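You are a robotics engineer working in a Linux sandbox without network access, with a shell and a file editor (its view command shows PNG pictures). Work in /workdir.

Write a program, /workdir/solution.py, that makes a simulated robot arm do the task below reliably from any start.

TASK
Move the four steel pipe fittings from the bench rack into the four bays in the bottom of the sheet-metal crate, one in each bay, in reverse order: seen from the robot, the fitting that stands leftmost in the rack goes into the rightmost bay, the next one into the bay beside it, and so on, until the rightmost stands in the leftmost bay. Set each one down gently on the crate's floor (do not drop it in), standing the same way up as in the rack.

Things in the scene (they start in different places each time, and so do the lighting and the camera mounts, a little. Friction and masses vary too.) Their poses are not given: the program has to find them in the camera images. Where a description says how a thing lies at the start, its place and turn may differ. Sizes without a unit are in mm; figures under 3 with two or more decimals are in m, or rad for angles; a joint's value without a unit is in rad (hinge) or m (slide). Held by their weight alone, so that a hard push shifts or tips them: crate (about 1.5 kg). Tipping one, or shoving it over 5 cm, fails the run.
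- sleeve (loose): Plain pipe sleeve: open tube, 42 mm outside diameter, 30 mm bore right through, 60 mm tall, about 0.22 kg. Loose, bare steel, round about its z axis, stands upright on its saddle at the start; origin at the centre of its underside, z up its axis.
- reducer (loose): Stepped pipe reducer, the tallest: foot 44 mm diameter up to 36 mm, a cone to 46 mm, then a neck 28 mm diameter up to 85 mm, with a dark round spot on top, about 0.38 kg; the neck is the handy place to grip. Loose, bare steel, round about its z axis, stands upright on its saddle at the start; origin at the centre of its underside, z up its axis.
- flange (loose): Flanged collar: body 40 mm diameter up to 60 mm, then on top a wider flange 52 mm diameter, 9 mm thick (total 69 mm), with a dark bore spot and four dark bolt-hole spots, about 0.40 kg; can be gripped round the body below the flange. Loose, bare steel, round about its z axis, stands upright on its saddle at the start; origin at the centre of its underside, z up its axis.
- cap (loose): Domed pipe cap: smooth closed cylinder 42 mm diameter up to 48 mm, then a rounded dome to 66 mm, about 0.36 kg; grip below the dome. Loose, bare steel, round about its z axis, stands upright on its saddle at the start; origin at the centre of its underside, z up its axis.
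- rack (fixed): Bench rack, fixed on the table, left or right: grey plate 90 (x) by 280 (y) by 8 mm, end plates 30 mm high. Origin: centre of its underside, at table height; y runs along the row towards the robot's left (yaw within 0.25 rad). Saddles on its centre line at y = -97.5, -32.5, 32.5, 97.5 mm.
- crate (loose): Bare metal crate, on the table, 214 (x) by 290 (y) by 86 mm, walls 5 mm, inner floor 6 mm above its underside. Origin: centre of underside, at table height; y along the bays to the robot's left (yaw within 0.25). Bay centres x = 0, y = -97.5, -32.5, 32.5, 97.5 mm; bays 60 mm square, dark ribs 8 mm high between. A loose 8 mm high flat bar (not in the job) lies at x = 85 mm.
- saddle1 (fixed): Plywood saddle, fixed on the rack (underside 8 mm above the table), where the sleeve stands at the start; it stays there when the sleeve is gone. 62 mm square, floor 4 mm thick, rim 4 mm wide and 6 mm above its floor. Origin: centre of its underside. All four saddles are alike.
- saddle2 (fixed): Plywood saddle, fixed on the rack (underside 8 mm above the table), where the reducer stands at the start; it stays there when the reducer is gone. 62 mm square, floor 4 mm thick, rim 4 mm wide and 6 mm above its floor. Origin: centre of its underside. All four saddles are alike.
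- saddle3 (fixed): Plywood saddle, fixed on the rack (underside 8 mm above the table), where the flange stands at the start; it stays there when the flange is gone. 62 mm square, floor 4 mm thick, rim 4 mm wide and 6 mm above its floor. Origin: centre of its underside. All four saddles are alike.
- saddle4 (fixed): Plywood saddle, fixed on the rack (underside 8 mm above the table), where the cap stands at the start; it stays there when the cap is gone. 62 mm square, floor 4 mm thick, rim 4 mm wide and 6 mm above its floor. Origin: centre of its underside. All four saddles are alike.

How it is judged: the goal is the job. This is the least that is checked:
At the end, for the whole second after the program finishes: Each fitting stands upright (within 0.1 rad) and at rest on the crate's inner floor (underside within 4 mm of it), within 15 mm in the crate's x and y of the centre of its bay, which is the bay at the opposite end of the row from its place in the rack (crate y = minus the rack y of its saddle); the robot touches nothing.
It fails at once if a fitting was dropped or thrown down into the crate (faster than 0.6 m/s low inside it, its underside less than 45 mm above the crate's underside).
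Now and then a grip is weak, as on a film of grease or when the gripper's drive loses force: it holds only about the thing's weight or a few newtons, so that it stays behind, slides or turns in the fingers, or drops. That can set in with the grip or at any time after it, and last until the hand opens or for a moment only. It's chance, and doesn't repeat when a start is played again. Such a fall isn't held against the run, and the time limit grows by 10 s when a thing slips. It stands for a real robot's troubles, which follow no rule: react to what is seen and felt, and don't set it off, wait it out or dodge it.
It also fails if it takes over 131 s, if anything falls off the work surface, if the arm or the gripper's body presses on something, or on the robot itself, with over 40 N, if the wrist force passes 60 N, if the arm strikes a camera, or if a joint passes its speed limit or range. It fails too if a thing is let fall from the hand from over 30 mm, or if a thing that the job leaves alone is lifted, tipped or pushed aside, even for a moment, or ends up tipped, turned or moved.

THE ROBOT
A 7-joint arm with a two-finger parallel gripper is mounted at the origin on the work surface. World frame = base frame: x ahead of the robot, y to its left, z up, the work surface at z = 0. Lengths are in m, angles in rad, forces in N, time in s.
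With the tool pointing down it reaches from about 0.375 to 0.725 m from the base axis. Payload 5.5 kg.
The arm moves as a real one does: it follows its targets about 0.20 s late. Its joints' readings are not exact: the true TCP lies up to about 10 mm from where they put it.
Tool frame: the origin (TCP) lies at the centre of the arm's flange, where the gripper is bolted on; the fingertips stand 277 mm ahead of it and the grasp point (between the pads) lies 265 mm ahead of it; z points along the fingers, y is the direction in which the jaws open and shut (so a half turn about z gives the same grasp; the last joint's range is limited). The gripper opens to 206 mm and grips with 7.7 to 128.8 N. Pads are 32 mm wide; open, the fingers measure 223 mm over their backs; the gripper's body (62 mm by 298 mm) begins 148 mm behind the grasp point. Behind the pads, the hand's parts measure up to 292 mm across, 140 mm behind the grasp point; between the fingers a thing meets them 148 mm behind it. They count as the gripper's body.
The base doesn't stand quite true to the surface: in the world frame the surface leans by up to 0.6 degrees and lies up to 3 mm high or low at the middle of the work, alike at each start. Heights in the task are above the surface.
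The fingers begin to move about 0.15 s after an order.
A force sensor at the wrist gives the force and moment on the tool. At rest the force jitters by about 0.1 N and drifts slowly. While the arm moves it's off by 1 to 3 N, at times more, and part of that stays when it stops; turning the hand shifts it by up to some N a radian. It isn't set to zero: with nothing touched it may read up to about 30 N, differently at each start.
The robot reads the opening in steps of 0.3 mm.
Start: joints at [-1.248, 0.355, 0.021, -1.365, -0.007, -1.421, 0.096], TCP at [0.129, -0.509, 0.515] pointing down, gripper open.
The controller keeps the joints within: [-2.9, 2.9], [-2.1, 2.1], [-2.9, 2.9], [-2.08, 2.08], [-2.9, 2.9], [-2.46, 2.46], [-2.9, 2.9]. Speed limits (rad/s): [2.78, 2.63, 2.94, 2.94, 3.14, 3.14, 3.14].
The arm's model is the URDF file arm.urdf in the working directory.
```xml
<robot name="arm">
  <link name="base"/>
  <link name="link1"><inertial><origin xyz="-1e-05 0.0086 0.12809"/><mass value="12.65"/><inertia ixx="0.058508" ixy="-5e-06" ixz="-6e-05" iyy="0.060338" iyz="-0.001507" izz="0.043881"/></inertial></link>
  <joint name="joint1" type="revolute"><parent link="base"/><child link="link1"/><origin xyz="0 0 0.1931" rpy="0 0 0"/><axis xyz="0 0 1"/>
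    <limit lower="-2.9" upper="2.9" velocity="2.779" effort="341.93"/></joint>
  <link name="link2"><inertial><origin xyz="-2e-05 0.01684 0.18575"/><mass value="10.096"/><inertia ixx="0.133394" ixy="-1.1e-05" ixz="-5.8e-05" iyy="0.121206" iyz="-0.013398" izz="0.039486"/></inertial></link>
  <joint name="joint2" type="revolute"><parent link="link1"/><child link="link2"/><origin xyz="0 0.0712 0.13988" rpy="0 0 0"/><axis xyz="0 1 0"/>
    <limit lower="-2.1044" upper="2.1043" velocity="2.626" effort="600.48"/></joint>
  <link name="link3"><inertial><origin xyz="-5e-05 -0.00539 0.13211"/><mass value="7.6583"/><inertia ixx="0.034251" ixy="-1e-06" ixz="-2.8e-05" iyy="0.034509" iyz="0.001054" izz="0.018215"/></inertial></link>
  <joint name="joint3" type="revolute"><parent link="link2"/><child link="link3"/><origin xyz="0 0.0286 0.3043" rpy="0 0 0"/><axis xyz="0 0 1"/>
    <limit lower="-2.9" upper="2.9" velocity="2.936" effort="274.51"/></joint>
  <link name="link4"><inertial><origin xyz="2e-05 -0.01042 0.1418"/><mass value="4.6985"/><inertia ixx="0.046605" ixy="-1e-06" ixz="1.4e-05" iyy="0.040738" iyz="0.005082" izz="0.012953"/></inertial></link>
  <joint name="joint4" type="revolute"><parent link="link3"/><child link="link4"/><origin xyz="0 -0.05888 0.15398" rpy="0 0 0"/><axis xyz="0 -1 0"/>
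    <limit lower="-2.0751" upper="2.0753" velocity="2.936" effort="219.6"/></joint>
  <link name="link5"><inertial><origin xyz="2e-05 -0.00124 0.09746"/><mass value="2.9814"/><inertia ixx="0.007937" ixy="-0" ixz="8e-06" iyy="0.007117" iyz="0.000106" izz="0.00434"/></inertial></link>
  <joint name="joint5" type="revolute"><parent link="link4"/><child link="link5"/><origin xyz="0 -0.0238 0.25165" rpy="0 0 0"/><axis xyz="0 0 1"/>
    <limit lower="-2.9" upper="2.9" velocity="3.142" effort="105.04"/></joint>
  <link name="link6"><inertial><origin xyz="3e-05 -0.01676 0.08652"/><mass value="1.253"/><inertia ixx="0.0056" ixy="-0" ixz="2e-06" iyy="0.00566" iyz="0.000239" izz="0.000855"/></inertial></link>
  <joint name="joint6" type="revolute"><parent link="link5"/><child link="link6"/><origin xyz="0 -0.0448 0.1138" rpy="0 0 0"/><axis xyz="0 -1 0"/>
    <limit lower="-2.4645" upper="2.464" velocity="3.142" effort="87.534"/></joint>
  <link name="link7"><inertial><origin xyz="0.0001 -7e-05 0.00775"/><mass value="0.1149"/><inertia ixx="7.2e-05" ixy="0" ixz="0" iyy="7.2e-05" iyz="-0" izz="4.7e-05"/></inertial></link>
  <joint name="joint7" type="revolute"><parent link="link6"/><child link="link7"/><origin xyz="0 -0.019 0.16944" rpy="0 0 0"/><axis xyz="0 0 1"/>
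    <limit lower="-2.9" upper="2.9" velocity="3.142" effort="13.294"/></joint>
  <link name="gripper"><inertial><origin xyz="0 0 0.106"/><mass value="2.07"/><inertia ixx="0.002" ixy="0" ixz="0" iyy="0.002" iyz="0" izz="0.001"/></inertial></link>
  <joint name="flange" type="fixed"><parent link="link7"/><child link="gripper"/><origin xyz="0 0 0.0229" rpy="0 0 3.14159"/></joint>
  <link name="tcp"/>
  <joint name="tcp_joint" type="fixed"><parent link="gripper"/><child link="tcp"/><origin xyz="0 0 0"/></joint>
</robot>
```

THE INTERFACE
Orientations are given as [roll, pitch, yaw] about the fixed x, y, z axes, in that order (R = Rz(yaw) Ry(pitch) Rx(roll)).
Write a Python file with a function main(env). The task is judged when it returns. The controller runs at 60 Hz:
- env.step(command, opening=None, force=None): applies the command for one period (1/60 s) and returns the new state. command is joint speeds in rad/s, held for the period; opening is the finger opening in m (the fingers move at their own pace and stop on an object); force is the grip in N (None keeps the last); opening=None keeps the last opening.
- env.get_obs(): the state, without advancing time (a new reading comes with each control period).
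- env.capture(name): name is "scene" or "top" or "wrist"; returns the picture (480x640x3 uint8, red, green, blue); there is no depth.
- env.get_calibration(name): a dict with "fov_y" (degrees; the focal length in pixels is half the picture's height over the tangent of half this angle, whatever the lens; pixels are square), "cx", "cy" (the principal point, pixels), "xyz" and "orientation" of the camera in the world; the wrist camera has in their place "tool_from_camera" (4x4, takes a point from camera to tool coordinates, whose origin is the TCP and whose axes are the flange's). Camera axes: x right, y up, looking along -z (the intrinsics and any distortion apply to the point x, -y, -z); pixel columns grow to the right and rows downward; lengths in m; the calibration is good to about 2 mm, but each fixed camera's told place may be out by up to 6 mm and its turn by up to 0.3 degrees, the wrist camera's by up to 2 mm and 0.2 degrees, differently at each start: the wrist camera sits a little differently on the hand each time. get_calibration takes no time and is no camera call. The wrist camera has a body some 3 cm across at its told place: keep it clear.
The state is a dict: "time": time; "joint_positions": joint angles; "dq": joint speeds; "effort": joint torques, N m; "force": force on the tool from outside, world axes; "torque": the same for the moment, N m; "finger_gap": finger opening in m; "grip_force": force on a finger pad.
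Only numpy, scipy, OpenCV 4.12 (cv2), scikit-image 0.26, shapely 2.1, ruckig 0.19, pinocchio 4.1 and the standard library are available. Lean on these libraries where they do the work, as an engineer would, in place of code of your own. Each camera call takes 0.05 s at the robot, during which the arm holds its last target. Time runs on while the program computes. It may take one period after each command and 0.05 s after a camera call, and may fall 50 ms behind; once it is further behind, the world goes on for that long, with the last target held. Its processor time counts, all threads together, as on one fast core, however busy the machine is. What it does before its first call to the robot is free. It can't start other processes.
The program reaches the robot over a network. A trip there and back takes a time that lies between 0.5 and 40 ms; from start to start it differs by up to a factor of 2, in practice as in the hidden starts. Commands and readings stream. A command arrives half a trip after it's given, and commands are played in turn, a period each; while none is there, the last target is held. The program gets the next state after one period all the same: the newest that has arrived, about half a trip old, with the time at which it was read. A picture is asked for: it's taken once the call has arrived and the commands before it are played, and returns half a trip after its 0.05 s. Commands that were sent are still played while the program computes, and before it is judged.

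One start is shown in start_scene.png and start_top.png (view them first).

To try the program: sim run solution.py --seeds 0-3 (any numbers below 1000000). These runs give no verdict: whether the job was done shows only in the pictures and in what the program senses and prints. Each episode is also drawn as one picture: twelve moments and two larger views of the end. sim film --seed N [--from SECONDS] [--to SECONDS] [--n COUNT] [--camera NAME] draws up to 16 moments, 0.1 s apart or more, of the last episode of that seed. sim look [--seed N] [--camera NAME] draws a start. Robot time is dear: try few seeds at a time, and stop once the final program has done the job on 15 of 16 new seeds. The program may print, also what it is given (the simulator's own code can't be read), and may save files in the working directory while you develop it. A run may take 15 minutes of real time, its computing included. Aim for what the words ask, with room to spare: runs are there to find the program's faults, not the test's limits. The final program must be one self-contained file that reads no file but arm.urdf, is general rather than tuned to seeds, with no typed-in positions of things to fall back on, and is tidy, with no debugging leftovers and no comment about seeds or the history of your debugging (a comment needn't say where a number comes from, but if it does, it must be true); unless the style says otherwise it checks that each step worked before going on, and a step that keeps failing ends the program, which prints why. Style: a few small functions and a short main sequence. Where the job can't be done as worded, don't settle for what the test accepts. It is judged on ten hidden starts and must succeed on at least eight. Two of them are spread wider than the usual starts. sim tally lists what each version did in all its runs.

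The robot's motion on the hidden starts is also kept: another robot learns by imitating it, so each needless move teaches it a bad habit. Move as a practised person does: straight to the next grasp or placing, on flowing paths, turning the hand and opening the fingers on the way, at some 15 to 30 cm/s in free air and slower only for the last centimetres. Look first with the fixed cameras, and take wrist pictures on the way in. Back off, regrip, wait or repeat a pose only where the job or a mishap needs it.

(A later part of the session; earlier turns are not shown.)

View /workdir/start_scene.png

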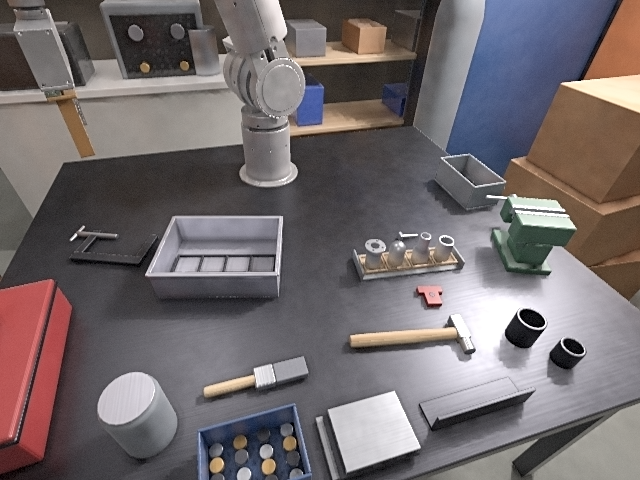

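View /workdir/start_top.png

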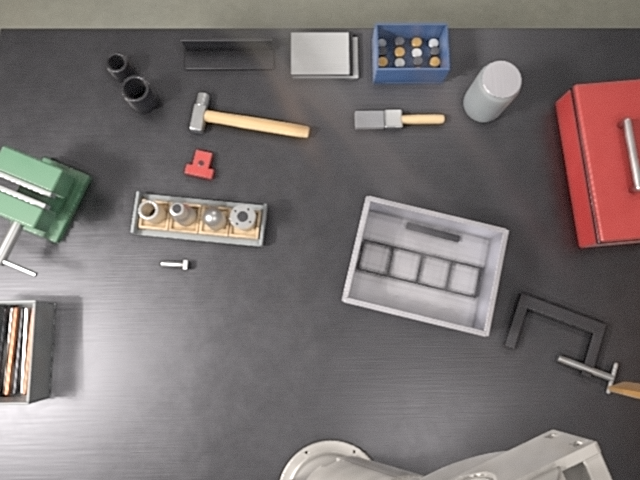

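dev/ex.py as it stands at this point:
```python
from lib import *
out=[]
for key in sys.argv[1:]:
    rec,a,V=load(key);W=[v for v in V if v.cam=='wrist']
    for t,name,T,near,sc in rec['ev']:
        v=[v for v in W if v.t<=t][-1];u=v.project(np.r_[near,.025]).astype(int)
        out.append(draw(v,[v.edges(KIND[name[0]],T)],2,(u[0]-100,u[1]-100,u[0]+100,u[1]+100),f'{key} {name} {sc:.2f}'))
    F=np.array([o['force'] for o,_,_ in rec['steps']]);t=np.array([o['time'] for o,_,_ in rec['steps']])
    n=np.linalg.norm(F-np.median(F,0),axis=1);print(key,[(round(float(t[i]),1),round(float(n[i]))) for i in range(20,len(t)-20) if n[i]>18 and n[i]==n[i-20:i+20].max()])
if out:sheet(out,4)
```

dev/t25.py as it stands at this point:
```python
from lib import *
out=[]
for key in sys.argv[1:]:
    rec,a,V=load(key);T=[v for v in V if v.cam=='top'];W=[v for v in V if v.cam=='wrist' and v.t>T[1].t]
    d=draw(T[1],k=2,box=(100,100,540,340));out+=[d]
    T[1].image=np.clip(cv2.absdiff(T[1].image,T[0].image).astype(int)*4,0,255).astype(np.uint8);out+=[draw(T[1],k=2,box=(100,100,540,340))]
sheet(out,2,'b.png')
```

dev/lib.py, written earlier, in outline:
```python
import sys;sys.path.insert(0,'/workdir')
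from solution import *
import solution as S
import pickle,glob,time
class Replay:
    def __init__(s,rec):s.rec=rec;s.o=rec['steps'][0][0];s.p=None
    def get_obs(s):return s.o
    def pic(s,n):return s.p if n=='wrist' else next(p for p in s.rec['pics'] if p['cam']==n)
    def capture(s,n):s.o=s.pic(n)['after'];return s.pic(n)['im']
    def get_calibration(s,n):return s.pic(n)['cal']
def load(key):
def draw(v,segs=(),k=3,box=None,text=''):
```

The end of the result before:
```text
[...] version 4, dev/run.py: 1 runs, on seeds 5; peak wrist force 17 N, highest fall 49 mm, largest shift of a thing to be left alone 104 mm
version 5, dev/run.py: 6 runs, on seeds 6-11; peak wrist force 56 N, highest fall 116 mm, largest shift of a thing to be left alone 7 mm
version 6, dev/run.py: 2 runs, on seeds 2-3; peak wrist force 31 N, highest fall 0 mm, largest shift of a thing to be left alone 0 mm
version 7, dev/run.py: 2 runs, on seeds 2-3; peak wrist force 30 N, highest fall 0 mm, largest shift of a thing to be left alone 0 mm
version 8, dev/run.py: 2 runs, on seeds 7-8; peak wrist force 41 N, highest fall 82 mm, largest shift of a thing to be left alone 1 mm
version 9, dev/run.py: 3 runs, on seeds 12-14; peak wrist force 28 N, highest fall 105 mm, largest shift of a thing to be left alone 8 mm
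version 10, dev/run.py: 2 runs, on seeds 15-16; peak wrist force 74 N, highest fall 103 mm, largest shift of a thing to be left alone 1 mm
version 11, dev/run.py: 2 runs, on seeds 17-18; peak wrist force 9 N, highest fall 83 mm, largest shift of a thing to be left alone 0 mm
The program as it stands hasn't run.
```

```bash
cd /workdir && cat -n solution.py | sed -n 896,1000p; wc solution.py; ls data dev
```

```bash
cd /workdir && python3 dev/ex.py 2293 2265 2006; python3 dev/t25.py 2293 2265 2006
```

```text
   896	
   897	
   898	def look_for_lost(arm, bench):
   899	    """Clear the top camera's view, then look closely at what has changed on the bench."""
   900	    arm.rise(arm.home[2])
   901	    arm.opening = OPENING
   902	    arm.cross(arm.home)
   903	    arm.run(lambda: np.linalg.norm(arm.hand()[:3, 3] - arm.home[:3]) < 0.005, 2.0)
   904	    bench.top = fixed_view(arm.env, "top")
   905	    for xy in bench.changes():
   906	        view, _ = arm.approach((*xy, 0, handy(0.0, xy), 0), CRUISE + 0.04)
   907	        bench.check(view, [f for f in bench.fittings if f.state in ("racked", "placed")])
   908	        if fitting := bench.find_stray(view, [f for f in bench.fittings if f.state == "lost"], xy):
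   909	            return fitting
   910	    raise Mishap("it is nowhere to be seen within reach")
   911	
   912	
   913	def work_on(arm, bench, fitting):
   914	    """Take the next step with a fitting; without mishaps, that is from saddle to bay."""
   915	    if fitting.state == "lost":
   916	        fitting = look_for_lost(arm, bench)
   917	    elif arm.held is None:
   918	        sight(arm, bench, fitting)
   919	    if fitting.state == "placed":
   920	        return
   921	    if arm.held is None:
   922	        if fitting.ready_to_turn:
   923	            return stand_up(arm, bench, fitting)
   924	        pick(arm, bench, fitting, *plan_grasp(bench, fitting), lift=CRUISE - CRATE_FLOOR)
   925	    if arm.held[2, 2] > 0.8 and bench.bay_is_free(fitting):
   926	        put_in_bay(arm, bench, fitting)
   927	    else:
   928	        put_aside(arm, bench, fitting)
   929	
   930	
   931	def take_stock(arm, bench, fitting):
   932	    """After a mishap, stop; and if the load is gone, note where it is likely to be."""
   933	    if arm.dropped:
   934	        (*xy, z), shape = arm.hand()[:3, 3], fitting.shape
   935	        arm.held, arm.opening = None, OPENING
   936	        if z - FINGERTIP - 2 * shape.half > bench.floor(xy) + 0.025:    # a real fall; it tends to topple forwards
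   937	            fitting.pose = bench.resting(shape, xy, (*(bench.crate - bench.rack)[:2, 3], 0))
   938	            fitting.state, fitting.laid_out = "lost", False
   939	        elif np.linalg.norm(xy - fitting.pose[:2, 3]) > 0.02:
   940	            fitting.pose, fitting.state = bench.resting(shape, xy, UP), "loose"
   941	    arm.back_off()
   942	
   943	
   944	def main(env):
   945	    arm, mishaps = Arm(env), 0
   946	    try:
   947	        bench = Bench(env)
   948	    except Mishap as why:
   949	        return print(f"Cannot start: {why}.")
   950	    fitting = bench.next_fitting()
   951	    while fitting and mishaps < MISHAPS:
   952	        try:
   953	            work_on(arm, bench, fitting)
   954	        except Mishap as why:
   955	            print(f"Trouble with the {fitting.shape.name} at {arm.obs['time']:.1f} s: {why}.")
   956	            take_stock(arm, bench, fitting)
   957	            mishaps += 1
   958	        if arm.held is None:
   959	            fitting = bench.next_fitting()
   960	    arm.run(lambda: False, 0.5, np.inf)
   961	    print(f"Giving up: too much trouble with the {fitting.shape.name}." if fitting else "All four stand in their bays.")
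  961  5525 45321 solution.py
data:
exp1.pkl
p_1799215011_4114.pkl
p_1799215011_8261.pkl
r1450.pkl
r1920.pkl
r2233.pkl
r2625.pkl
r6292.pkl
r7543.pkl
r8073.pkl
r8574.pkl
r9771.pkl
s1920.pkl
s2006.pkl
s2265.pkl
s2293.pkl
s2923.pkl
s3405.pkl
s4534.pkl
s7827.pkl
s8574.pkl
s8658.pkl
s9522.pkl

dev:
base.py
ex.py
exp1.py
f.py
fault.py
go.sh
lib.py
log1
probe.py
run.py
t1.py
t10.py
t11.py
t12.py
t13.py
t14.py
t15.py
t16.py
t17.py
t18.py
t19.py
t2.py
t20.py
t21.py
t22.py
t23.py
t24.py
t25.py
t3.py
t4.py
t5.py
t6.py
t7.py
t8.py
t9.py
v1.py
vis.py
wrap.py
```

```text
2293 [(8.9, 25), (13.4, 28), (18.2, 30), (22.2, 30)]
2265 []
2006 []
```

View /workdir/a.png

View /workdir/b.png

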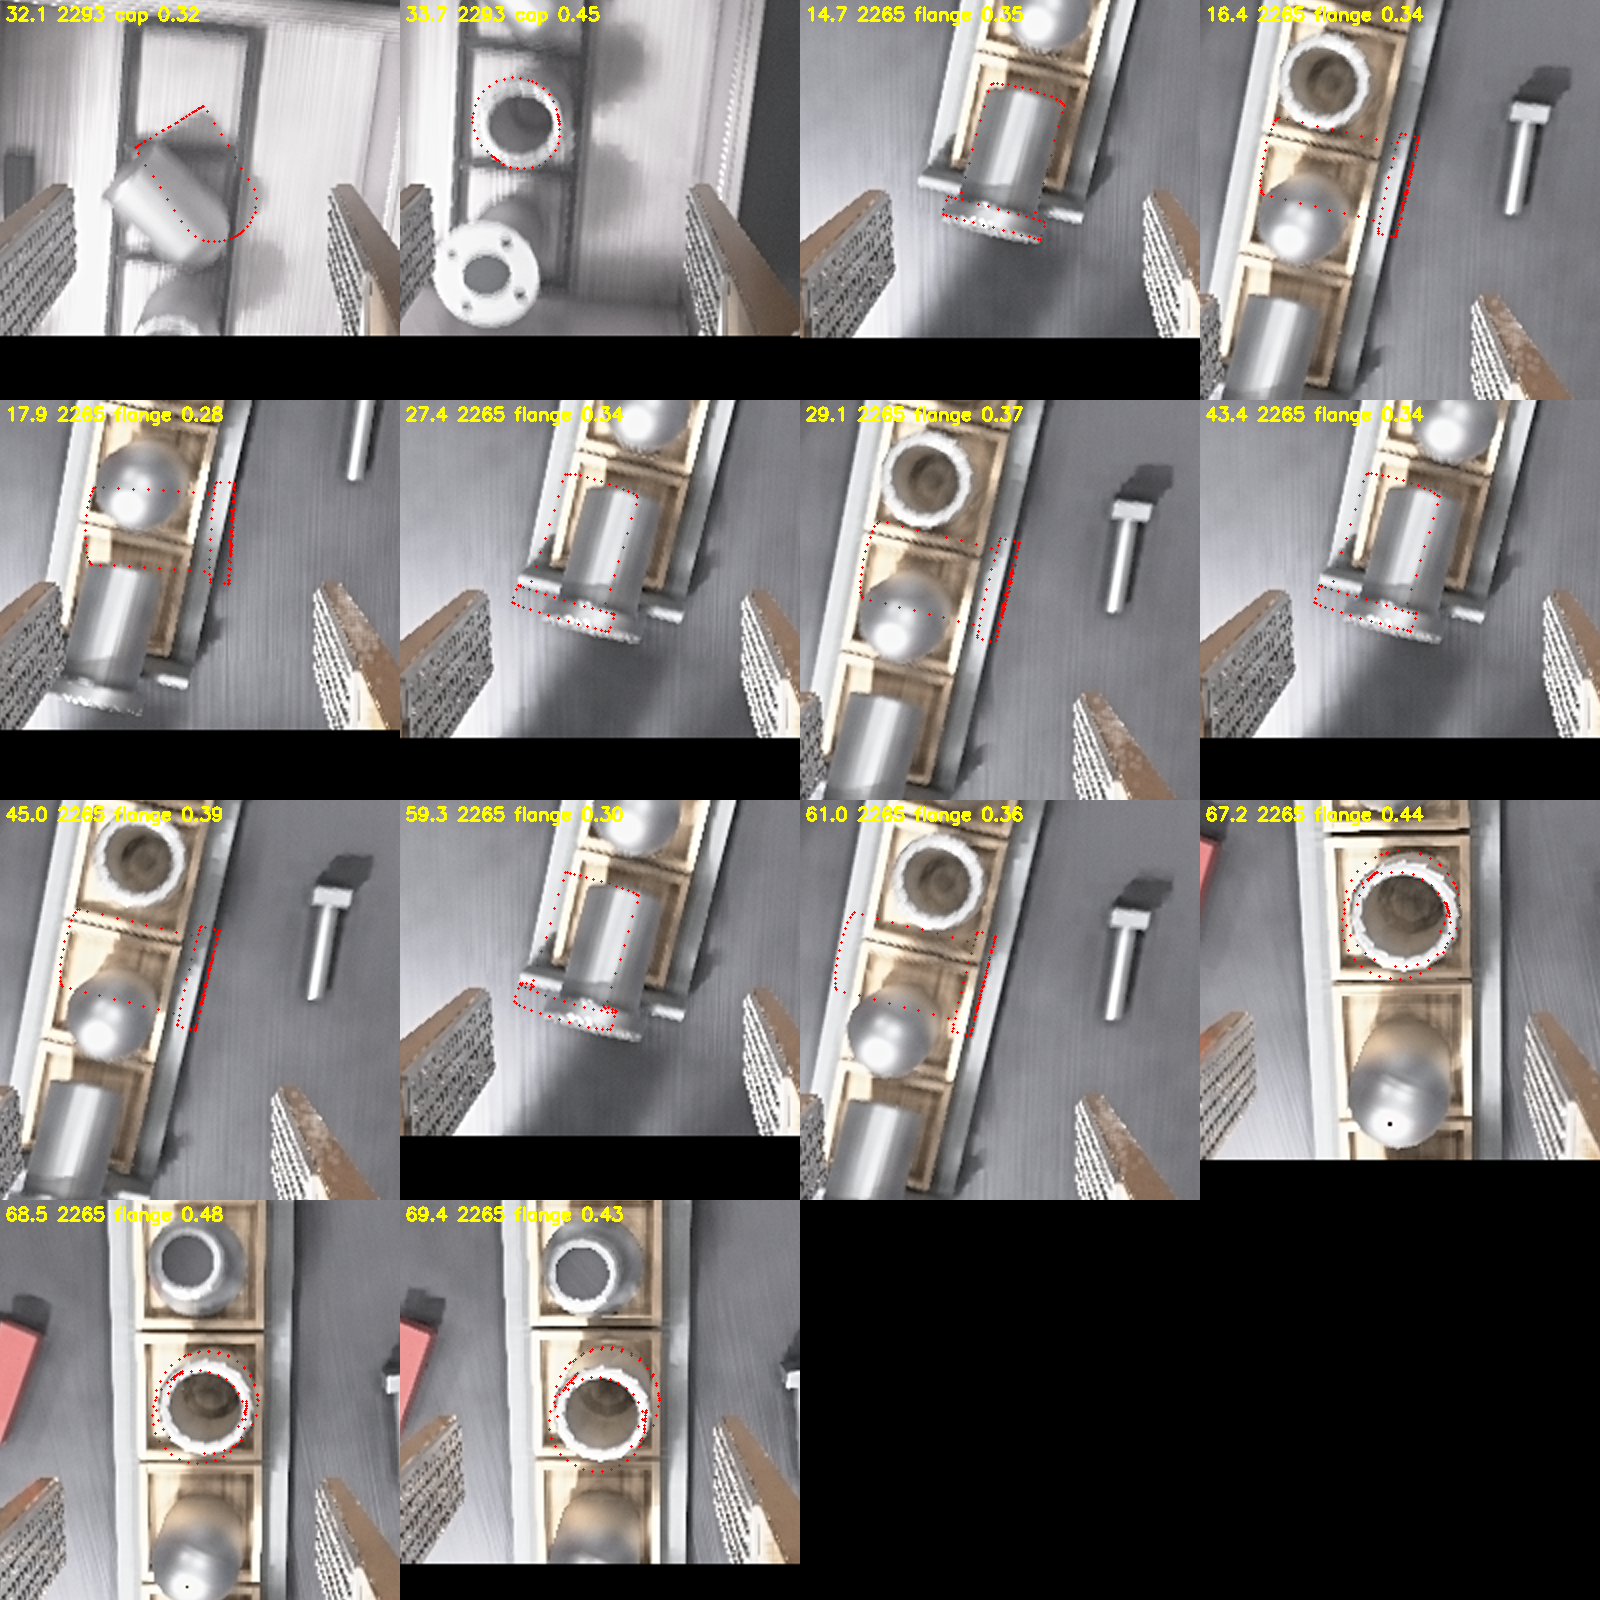

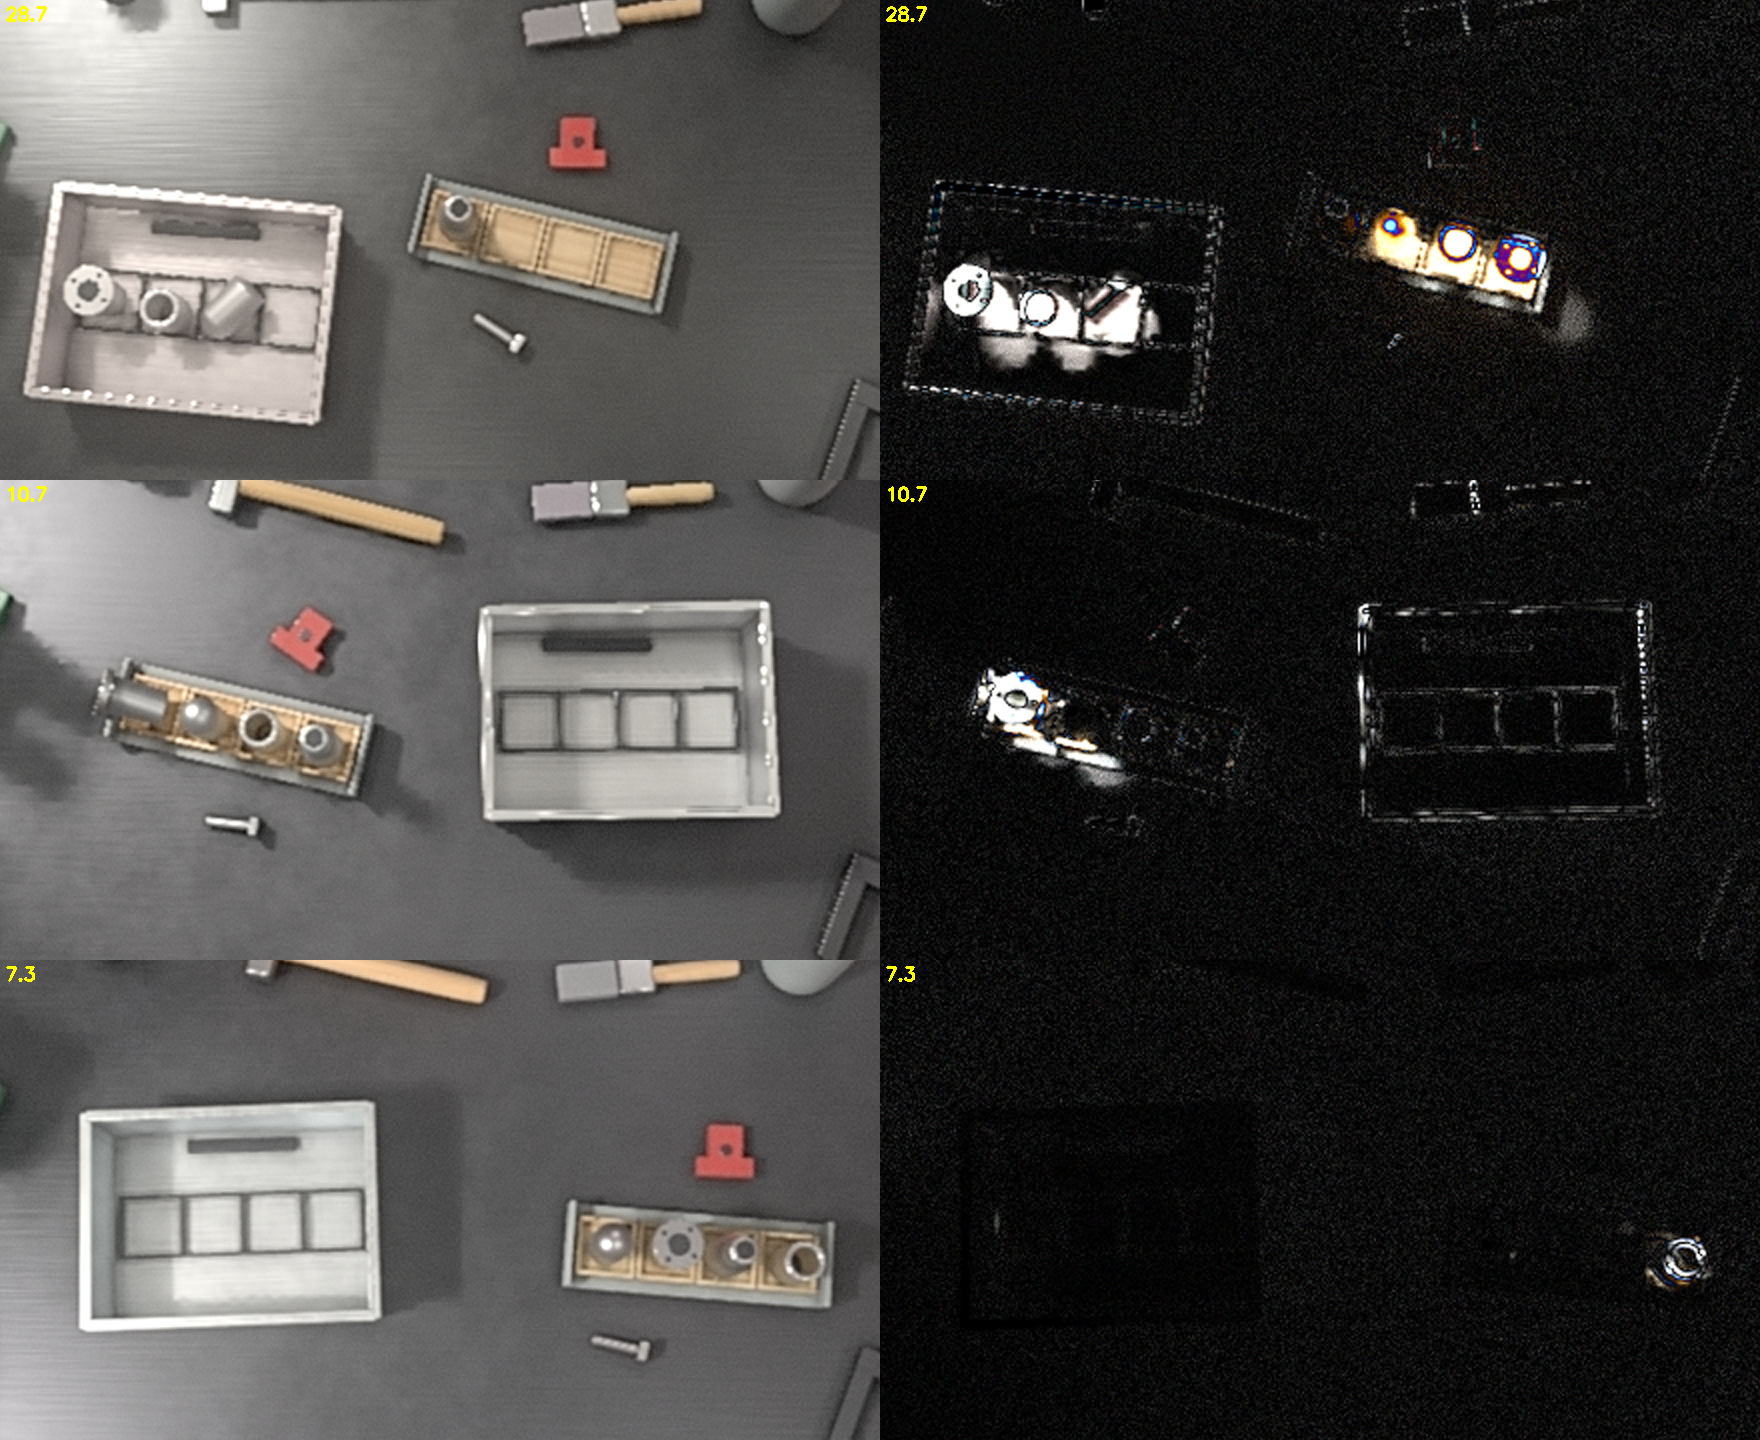

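```bash
cd /workdir && cat > dev/bench.py <<'E'
from lib import *
import copy
np.set_printoptions(precision=3,suppress=True,linewidth=220)
def cases(keys=('8574','1920','7827','9522','2923','2293','8658','2265')):
    for key in keys:
        rec,a,V=load(key);W=[v for v in V if v.cam=='wrist'];b=Bench(a.env)
        b.rack=relocate(W[0],RACK,b.rack);b.identify(W[0],b.rack,4)
        if not rec['ev']:continue
        t0,name=rec['ev'][0][:2]
        for v in W:
            if v.t<t0-3:
                try:
                    if np.linalg.norm(v.flange[:2,3]-b.crate[:2,3])<.12 and v.gap<.06:b.crate=relocate(v,CRATE,b.crate)
                    if np.linalg.norm(v.flange[:2,3]-b.rack[:2,3])<.12 and v.gap>.08:b.identify(v,relocate(v,RACK,b.rack),2)
                except Mishap:pass
        f=next(f for f in b.fittings if f.shape.name==name)
        for g in b.fittings[:b.fittings.index(f)]:g.pose,g.state=b.bay(g),'placed'
        f.state='lost'
        for t,nm,T,near,sc in rec['ev']:
            if nm==name:yield key,t,b,f,[v for v in W if v.t<=t][-1],near,T,sc
if __name__=='__main__':
    out=[];f0=Bench.examine;last=[None]
    def ex(*a):last[0]=f0(*a);return last[0]
    Bench.examine=ex
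    for key,t,b,f,v,near,T0,sc in cases():
        if key=='2265' and t>62 and t>68:continue
        st=f.state,f.pose;t1=time.process_time();r=b.find_stray(v,[f],near);t1=time.process_time()-t1;f.state,f.pose=st
        s2,T=last[0];u=v.project(np.r_[near,.025]).astype(int)
        print(key,round(t,1),f.shape.name,f'old {sc:.2f} new {s2:.2f}',T[:3,3],T[:3,2],f'moved {1e3*np.linalg.norm((T-T0)[:2,3]):.0f} cpu {t1:.2f}')
        out.append(draw(v,[v.edges(f.shape,T)],2,(u[0]-75,u[1]-75,u[0]+75,u[1]+75),f'{key} {f.shape.name[:3]} {s2:.2f}'))
    sheet(out,6)
E
cd dev && python3 bench.py
```

View /workdir/a.png

```text
Error:   File arm.urdf does not exist
         at line 58 in /project/urdfdom/urdf_parser/src/model.cpp
Traceback (most recent call last):
  File "/workdir/dev/bench.py", line 25, in <module>
    for key,t,b,f,v,near,T0,sc in cases():
                                  ~~~~~^^
  File "/workdir/dev/bench.py", line 6, in cases
    rec,a,V=load(key);W=[v for v in V if v.cam=='wrist'];b=Bench(a.env)
            ~~~~^^^^^
  File "/workdir/dev/lib.py", line 18, in load
    e=Replay(rec);a=Arm(e);a.tick=lambda:None;V=[]
                    ~~~^^^
  File "/workdir/solution.py", line 574, in __init__
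    self.model = pin.buildModelFromUrdf("arm.urdf")
                 ~~~~~~~~~~~~~~~~~~~~~~^^^^^^^^^^^^
ValueError: The file arm.urdf does not contain a valid URDF model.
```

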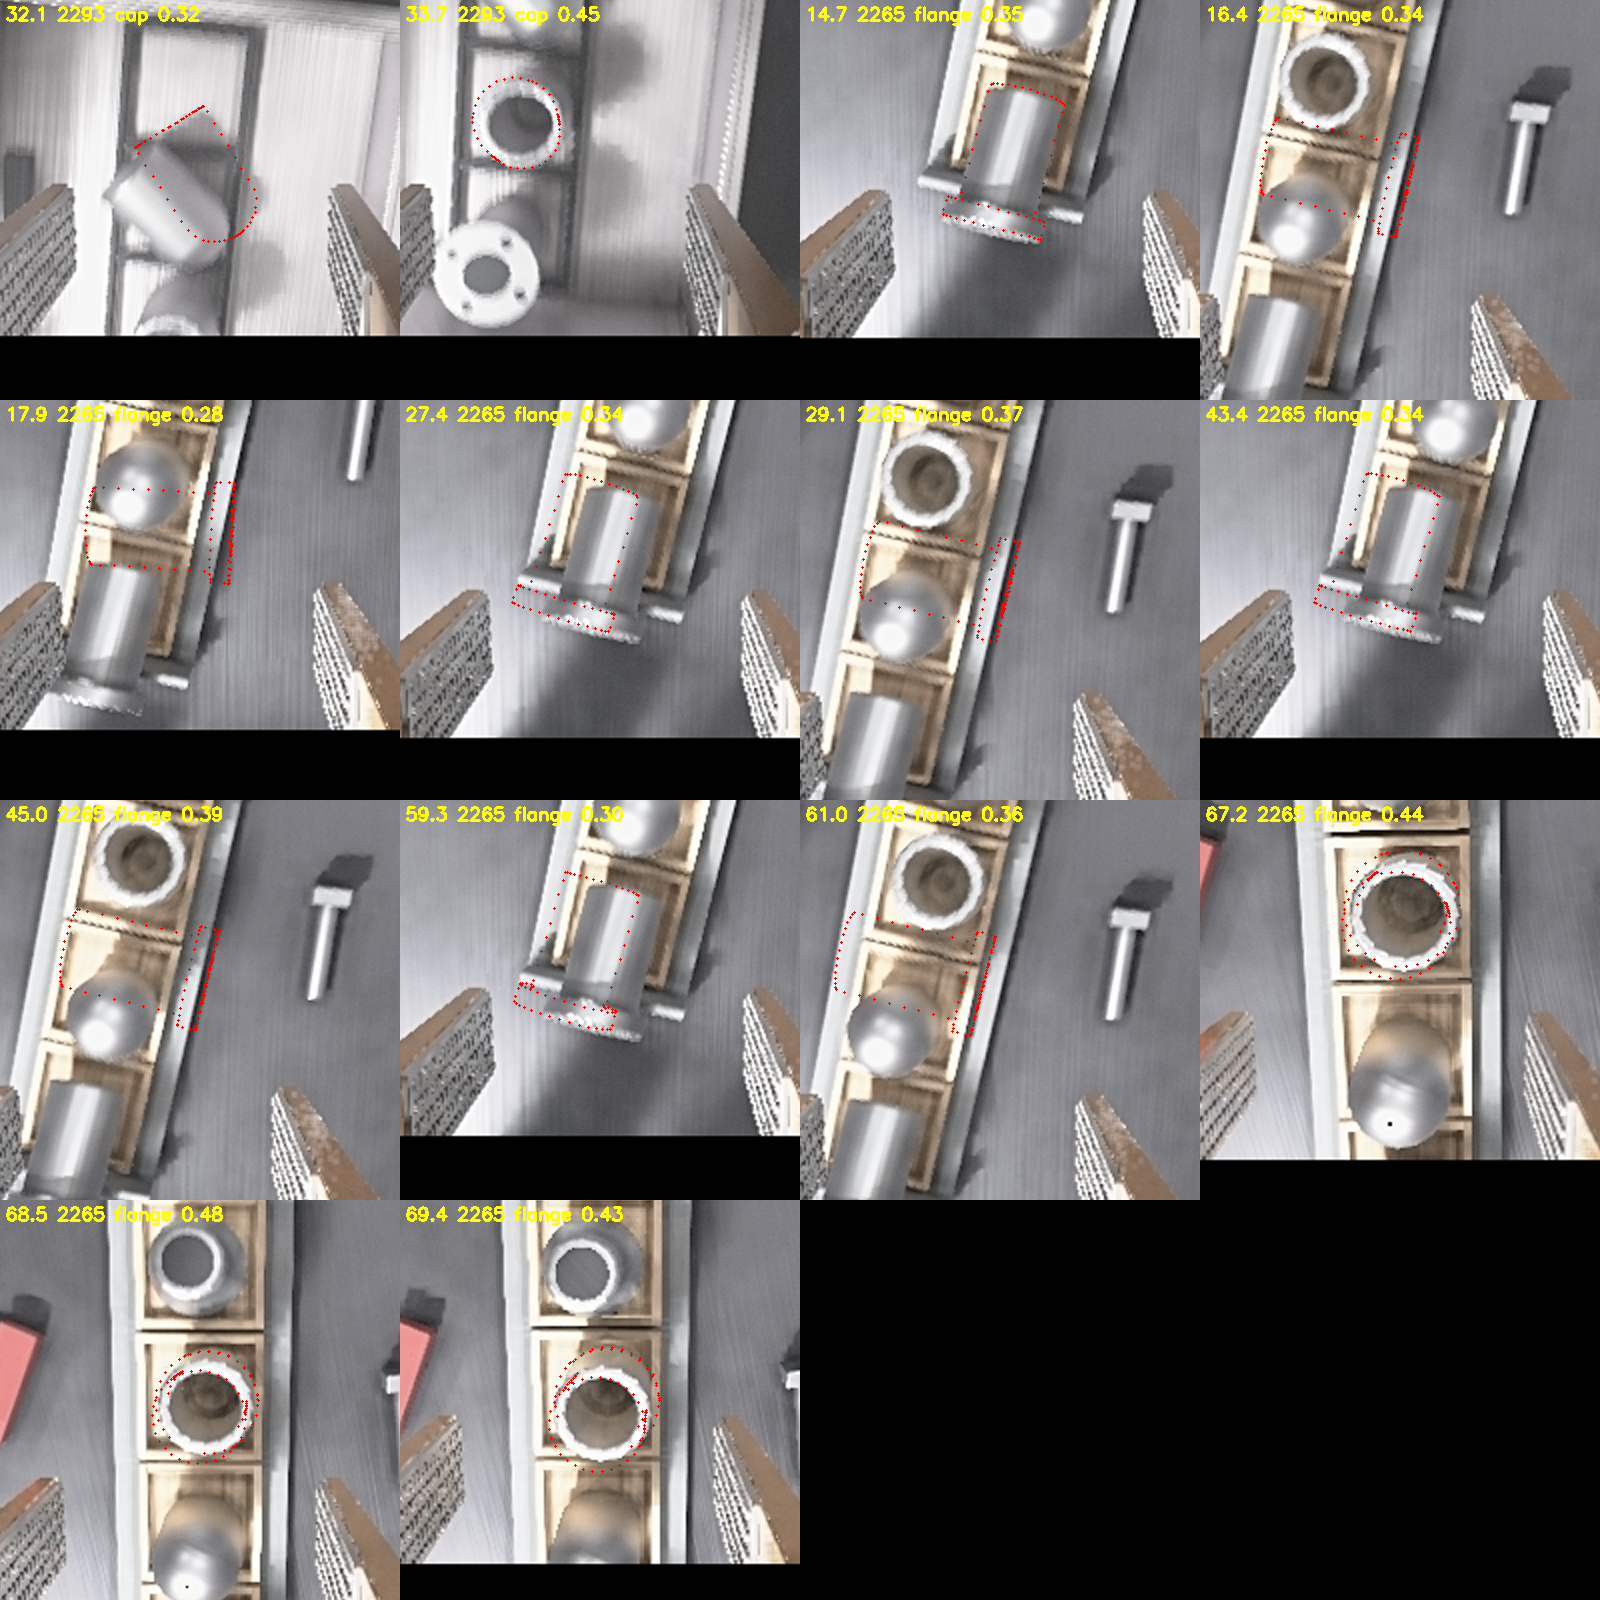

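```bash
cd /workdir && cp solution.py dev/v11.py && python3 dev/bench.py
```

View /workdir/a.png

```text
8574 25.6 sleeve old 0.65 new 0.64 [0.748 0.218 0.014] [ 0.474 -0.873 -0.113] moved 3 cpu 1.28
8574 35.9 sleeve old 0.64 new 0.64 [ 0.403 -0.08   0.018] [ 0.185  0.983 -0.002] moved 0 cpu 1.31
8574 48.5 sleeve old 0.91 new 0.88 [ 0.404 -0.076  0.028] [0. 0. 1.] moved 0 cpu 1.26
1920 22.7 reducer old 0.75 new 0.71 [ 0.423 -0.03   0.018] [-0.903  0.413 -0.119] moved 0 cpu 1.23
1920 35.1 reducer old 0.73 new 0.74 [ 0.36  -0.198  0.018] [ 0.475  0.869 -0.139] moved 0 cpu 1.40
1920 48.3 reducer old 0.85 new 0.74 [ 0.358 -0.204  0.04 ] [0. 0. 1.] moved 10 cpu 1.19
7827 20.3 flange old 0.48 new 0.47 [ 0.601 -0.295  0.034] [-0.98   0.179  0.092] moved 1 cpu 1.87
7827 31.2 flange old 0.51 new 0.46 [ 0.659 -0.358  0.04 ] [ 0.028  0.076 -0.997] moved 4 cpu 1.98
7827 44.4 flange old 0.71 new 0.65 [ 0.318 -0.26   0.023] [0.584 0.802 0.126] moved 0 cpu 1.20
7827 56.8 flange old 0.86 new 0.86 [ 0.317 -0.264  0.033] [0. 0. 1.] moved 0 cpu 1.24
9522 20.0 flange old 0.50 new 0.36 [ 0.446 -0.261  0.034] [-0.962  0.25   0.113] moved 8 cpu 2.16
9522 30.3 flange old 0.61 new 0.51 [ 0.526 -0.207  0.04 ] [-0.021  0.019 -1.   ] moved 0 cpu 1.87
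9522 43.7 flange old 0.67 new 0.62 [0.277 0.299 0.021] [-0.772  0.628  0.099] moved 0 cpu 1.49
9522 56.3 flange old 0.85 new 0.84 [0.28  0.296 0.033] [0. 0. 1.] moved 0 cpu 1.19
2923 17.9 reducer old 0.36 new 0.37 [ 0.596 -0.247  0.03 ] [-0.996 -0.066 -0.061] moved 58 cpu 1.80
2923 26.5 reducer old 0.59 new 0.51 [ 0.543 -0.301  0.019] [-0.074 -0.993 -0.089] moved 0 cpu 1.99
2923 27.9 reducer old 0.66 new 0.67 [ 0.542 -0.301  0.019] [-0.077 -0.994 -0.072] moved 0 cpu 1.97
2923 28.7 reducer old 0.65 new 0.64 [ 0.542 -0.301  0.019] [-0.074 -0.993 -0.095] moved 0 cpu 1.91
2923 29.5 reducer old 0.69 new 0.68 [ 0.542 -0.301  0.019] [-0.071 -0.993 -0.098] moved 0 cpu 1.99
2923 30.4 reducer old 0.65 new 0.67 [ 0.542 -0.301  0.019] [-0.073 -0.992 -0.1  ] moved 0 cpu 1.81
2923 31.3 reducer old 0.65 new 0.68 [ 0.542 -0.301  0.019] [-0.074 -0.992 -0.098] moved 0 cpu 2.05
2293 32.9 cap old 0.32 new 0.32 [0.454 0.24  0.034] [-0.529  0.846  0.072] moved 0 cpu 1.60
2293 34.6 cap old 0.45 new 0.44 [0.473 0.324 0.041] [-0.059 -0.26   0.964] moved 1 cpu 1.87
8658 30.8 cap old 0.35 new 0.44 [ 0.426 -0.028  0.034] [ 0.857 -0.484 -0.18 ] moved 1 cpu 1.60
8658 42.0 cap old 0.66 new 0.66 [0.284 0.297 0.019] [ 0.72  -0.694 -0.002] moved 0 cpu 1.08
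8658 54.0 cap old 0.48 new 0.48 [0.285 0.296 0.031] [0. 0. 1.] moved 0 cpu 1.10
2265 15.5 flange old 0.35 new 0.35 [0.551 0.359 0.038] [0.243 0.925 0.291] moved 0 cpu 1.24
2265 17.2 flange old 0.34 new 0.34 [0.515 0.26  0.036] [-0.974  0.219  0.052] moved 0 cpu 1.38
2265 18.9 flange old 0.28 new 0.28 [0.523 0.304 0.037] [-0.998  0.061  0.018] moved 0 cpu 1.49
2265 28.3 flange old 0.34 new 0.34 [0.565 0.355 0.037] [0.282 0.926 0.252] moved 0 cpu 1.42
2265 29.9 flange old 0.37 new 0.37 [0.515 0.261 0.036] [-0.972  0.226  0.06 ] moved 0 cpu 1.52
2265 44.2 flange old 0.34 new 0.34 [0.565 0.355 0.038] [0.277 0.924 0.262] moved 0 cpu 1.53
2265 45.9 flange old 0.39 new 0.39 [0.515 0.262 0.037] [-0.973  0.228  0.046] moved 0 cpu 1.30
2265 60.1 flange old 0.30 new 0.30 [0.564 0.354 0.037] [0.279 0.941 0.191] moved 0 cpu 1.42
2265 61.8 flange old 0.36 new 0.36 [0.527 0.255 0.037] [-0.97   0.244  0.002] moved 0 cpu 1.30
2265 68.0 flange old 0.44 new 0.44 [0.517 0.217 0.041] [ 0.017  0.003 -1.   ] moved 0 cpu 1.98
```

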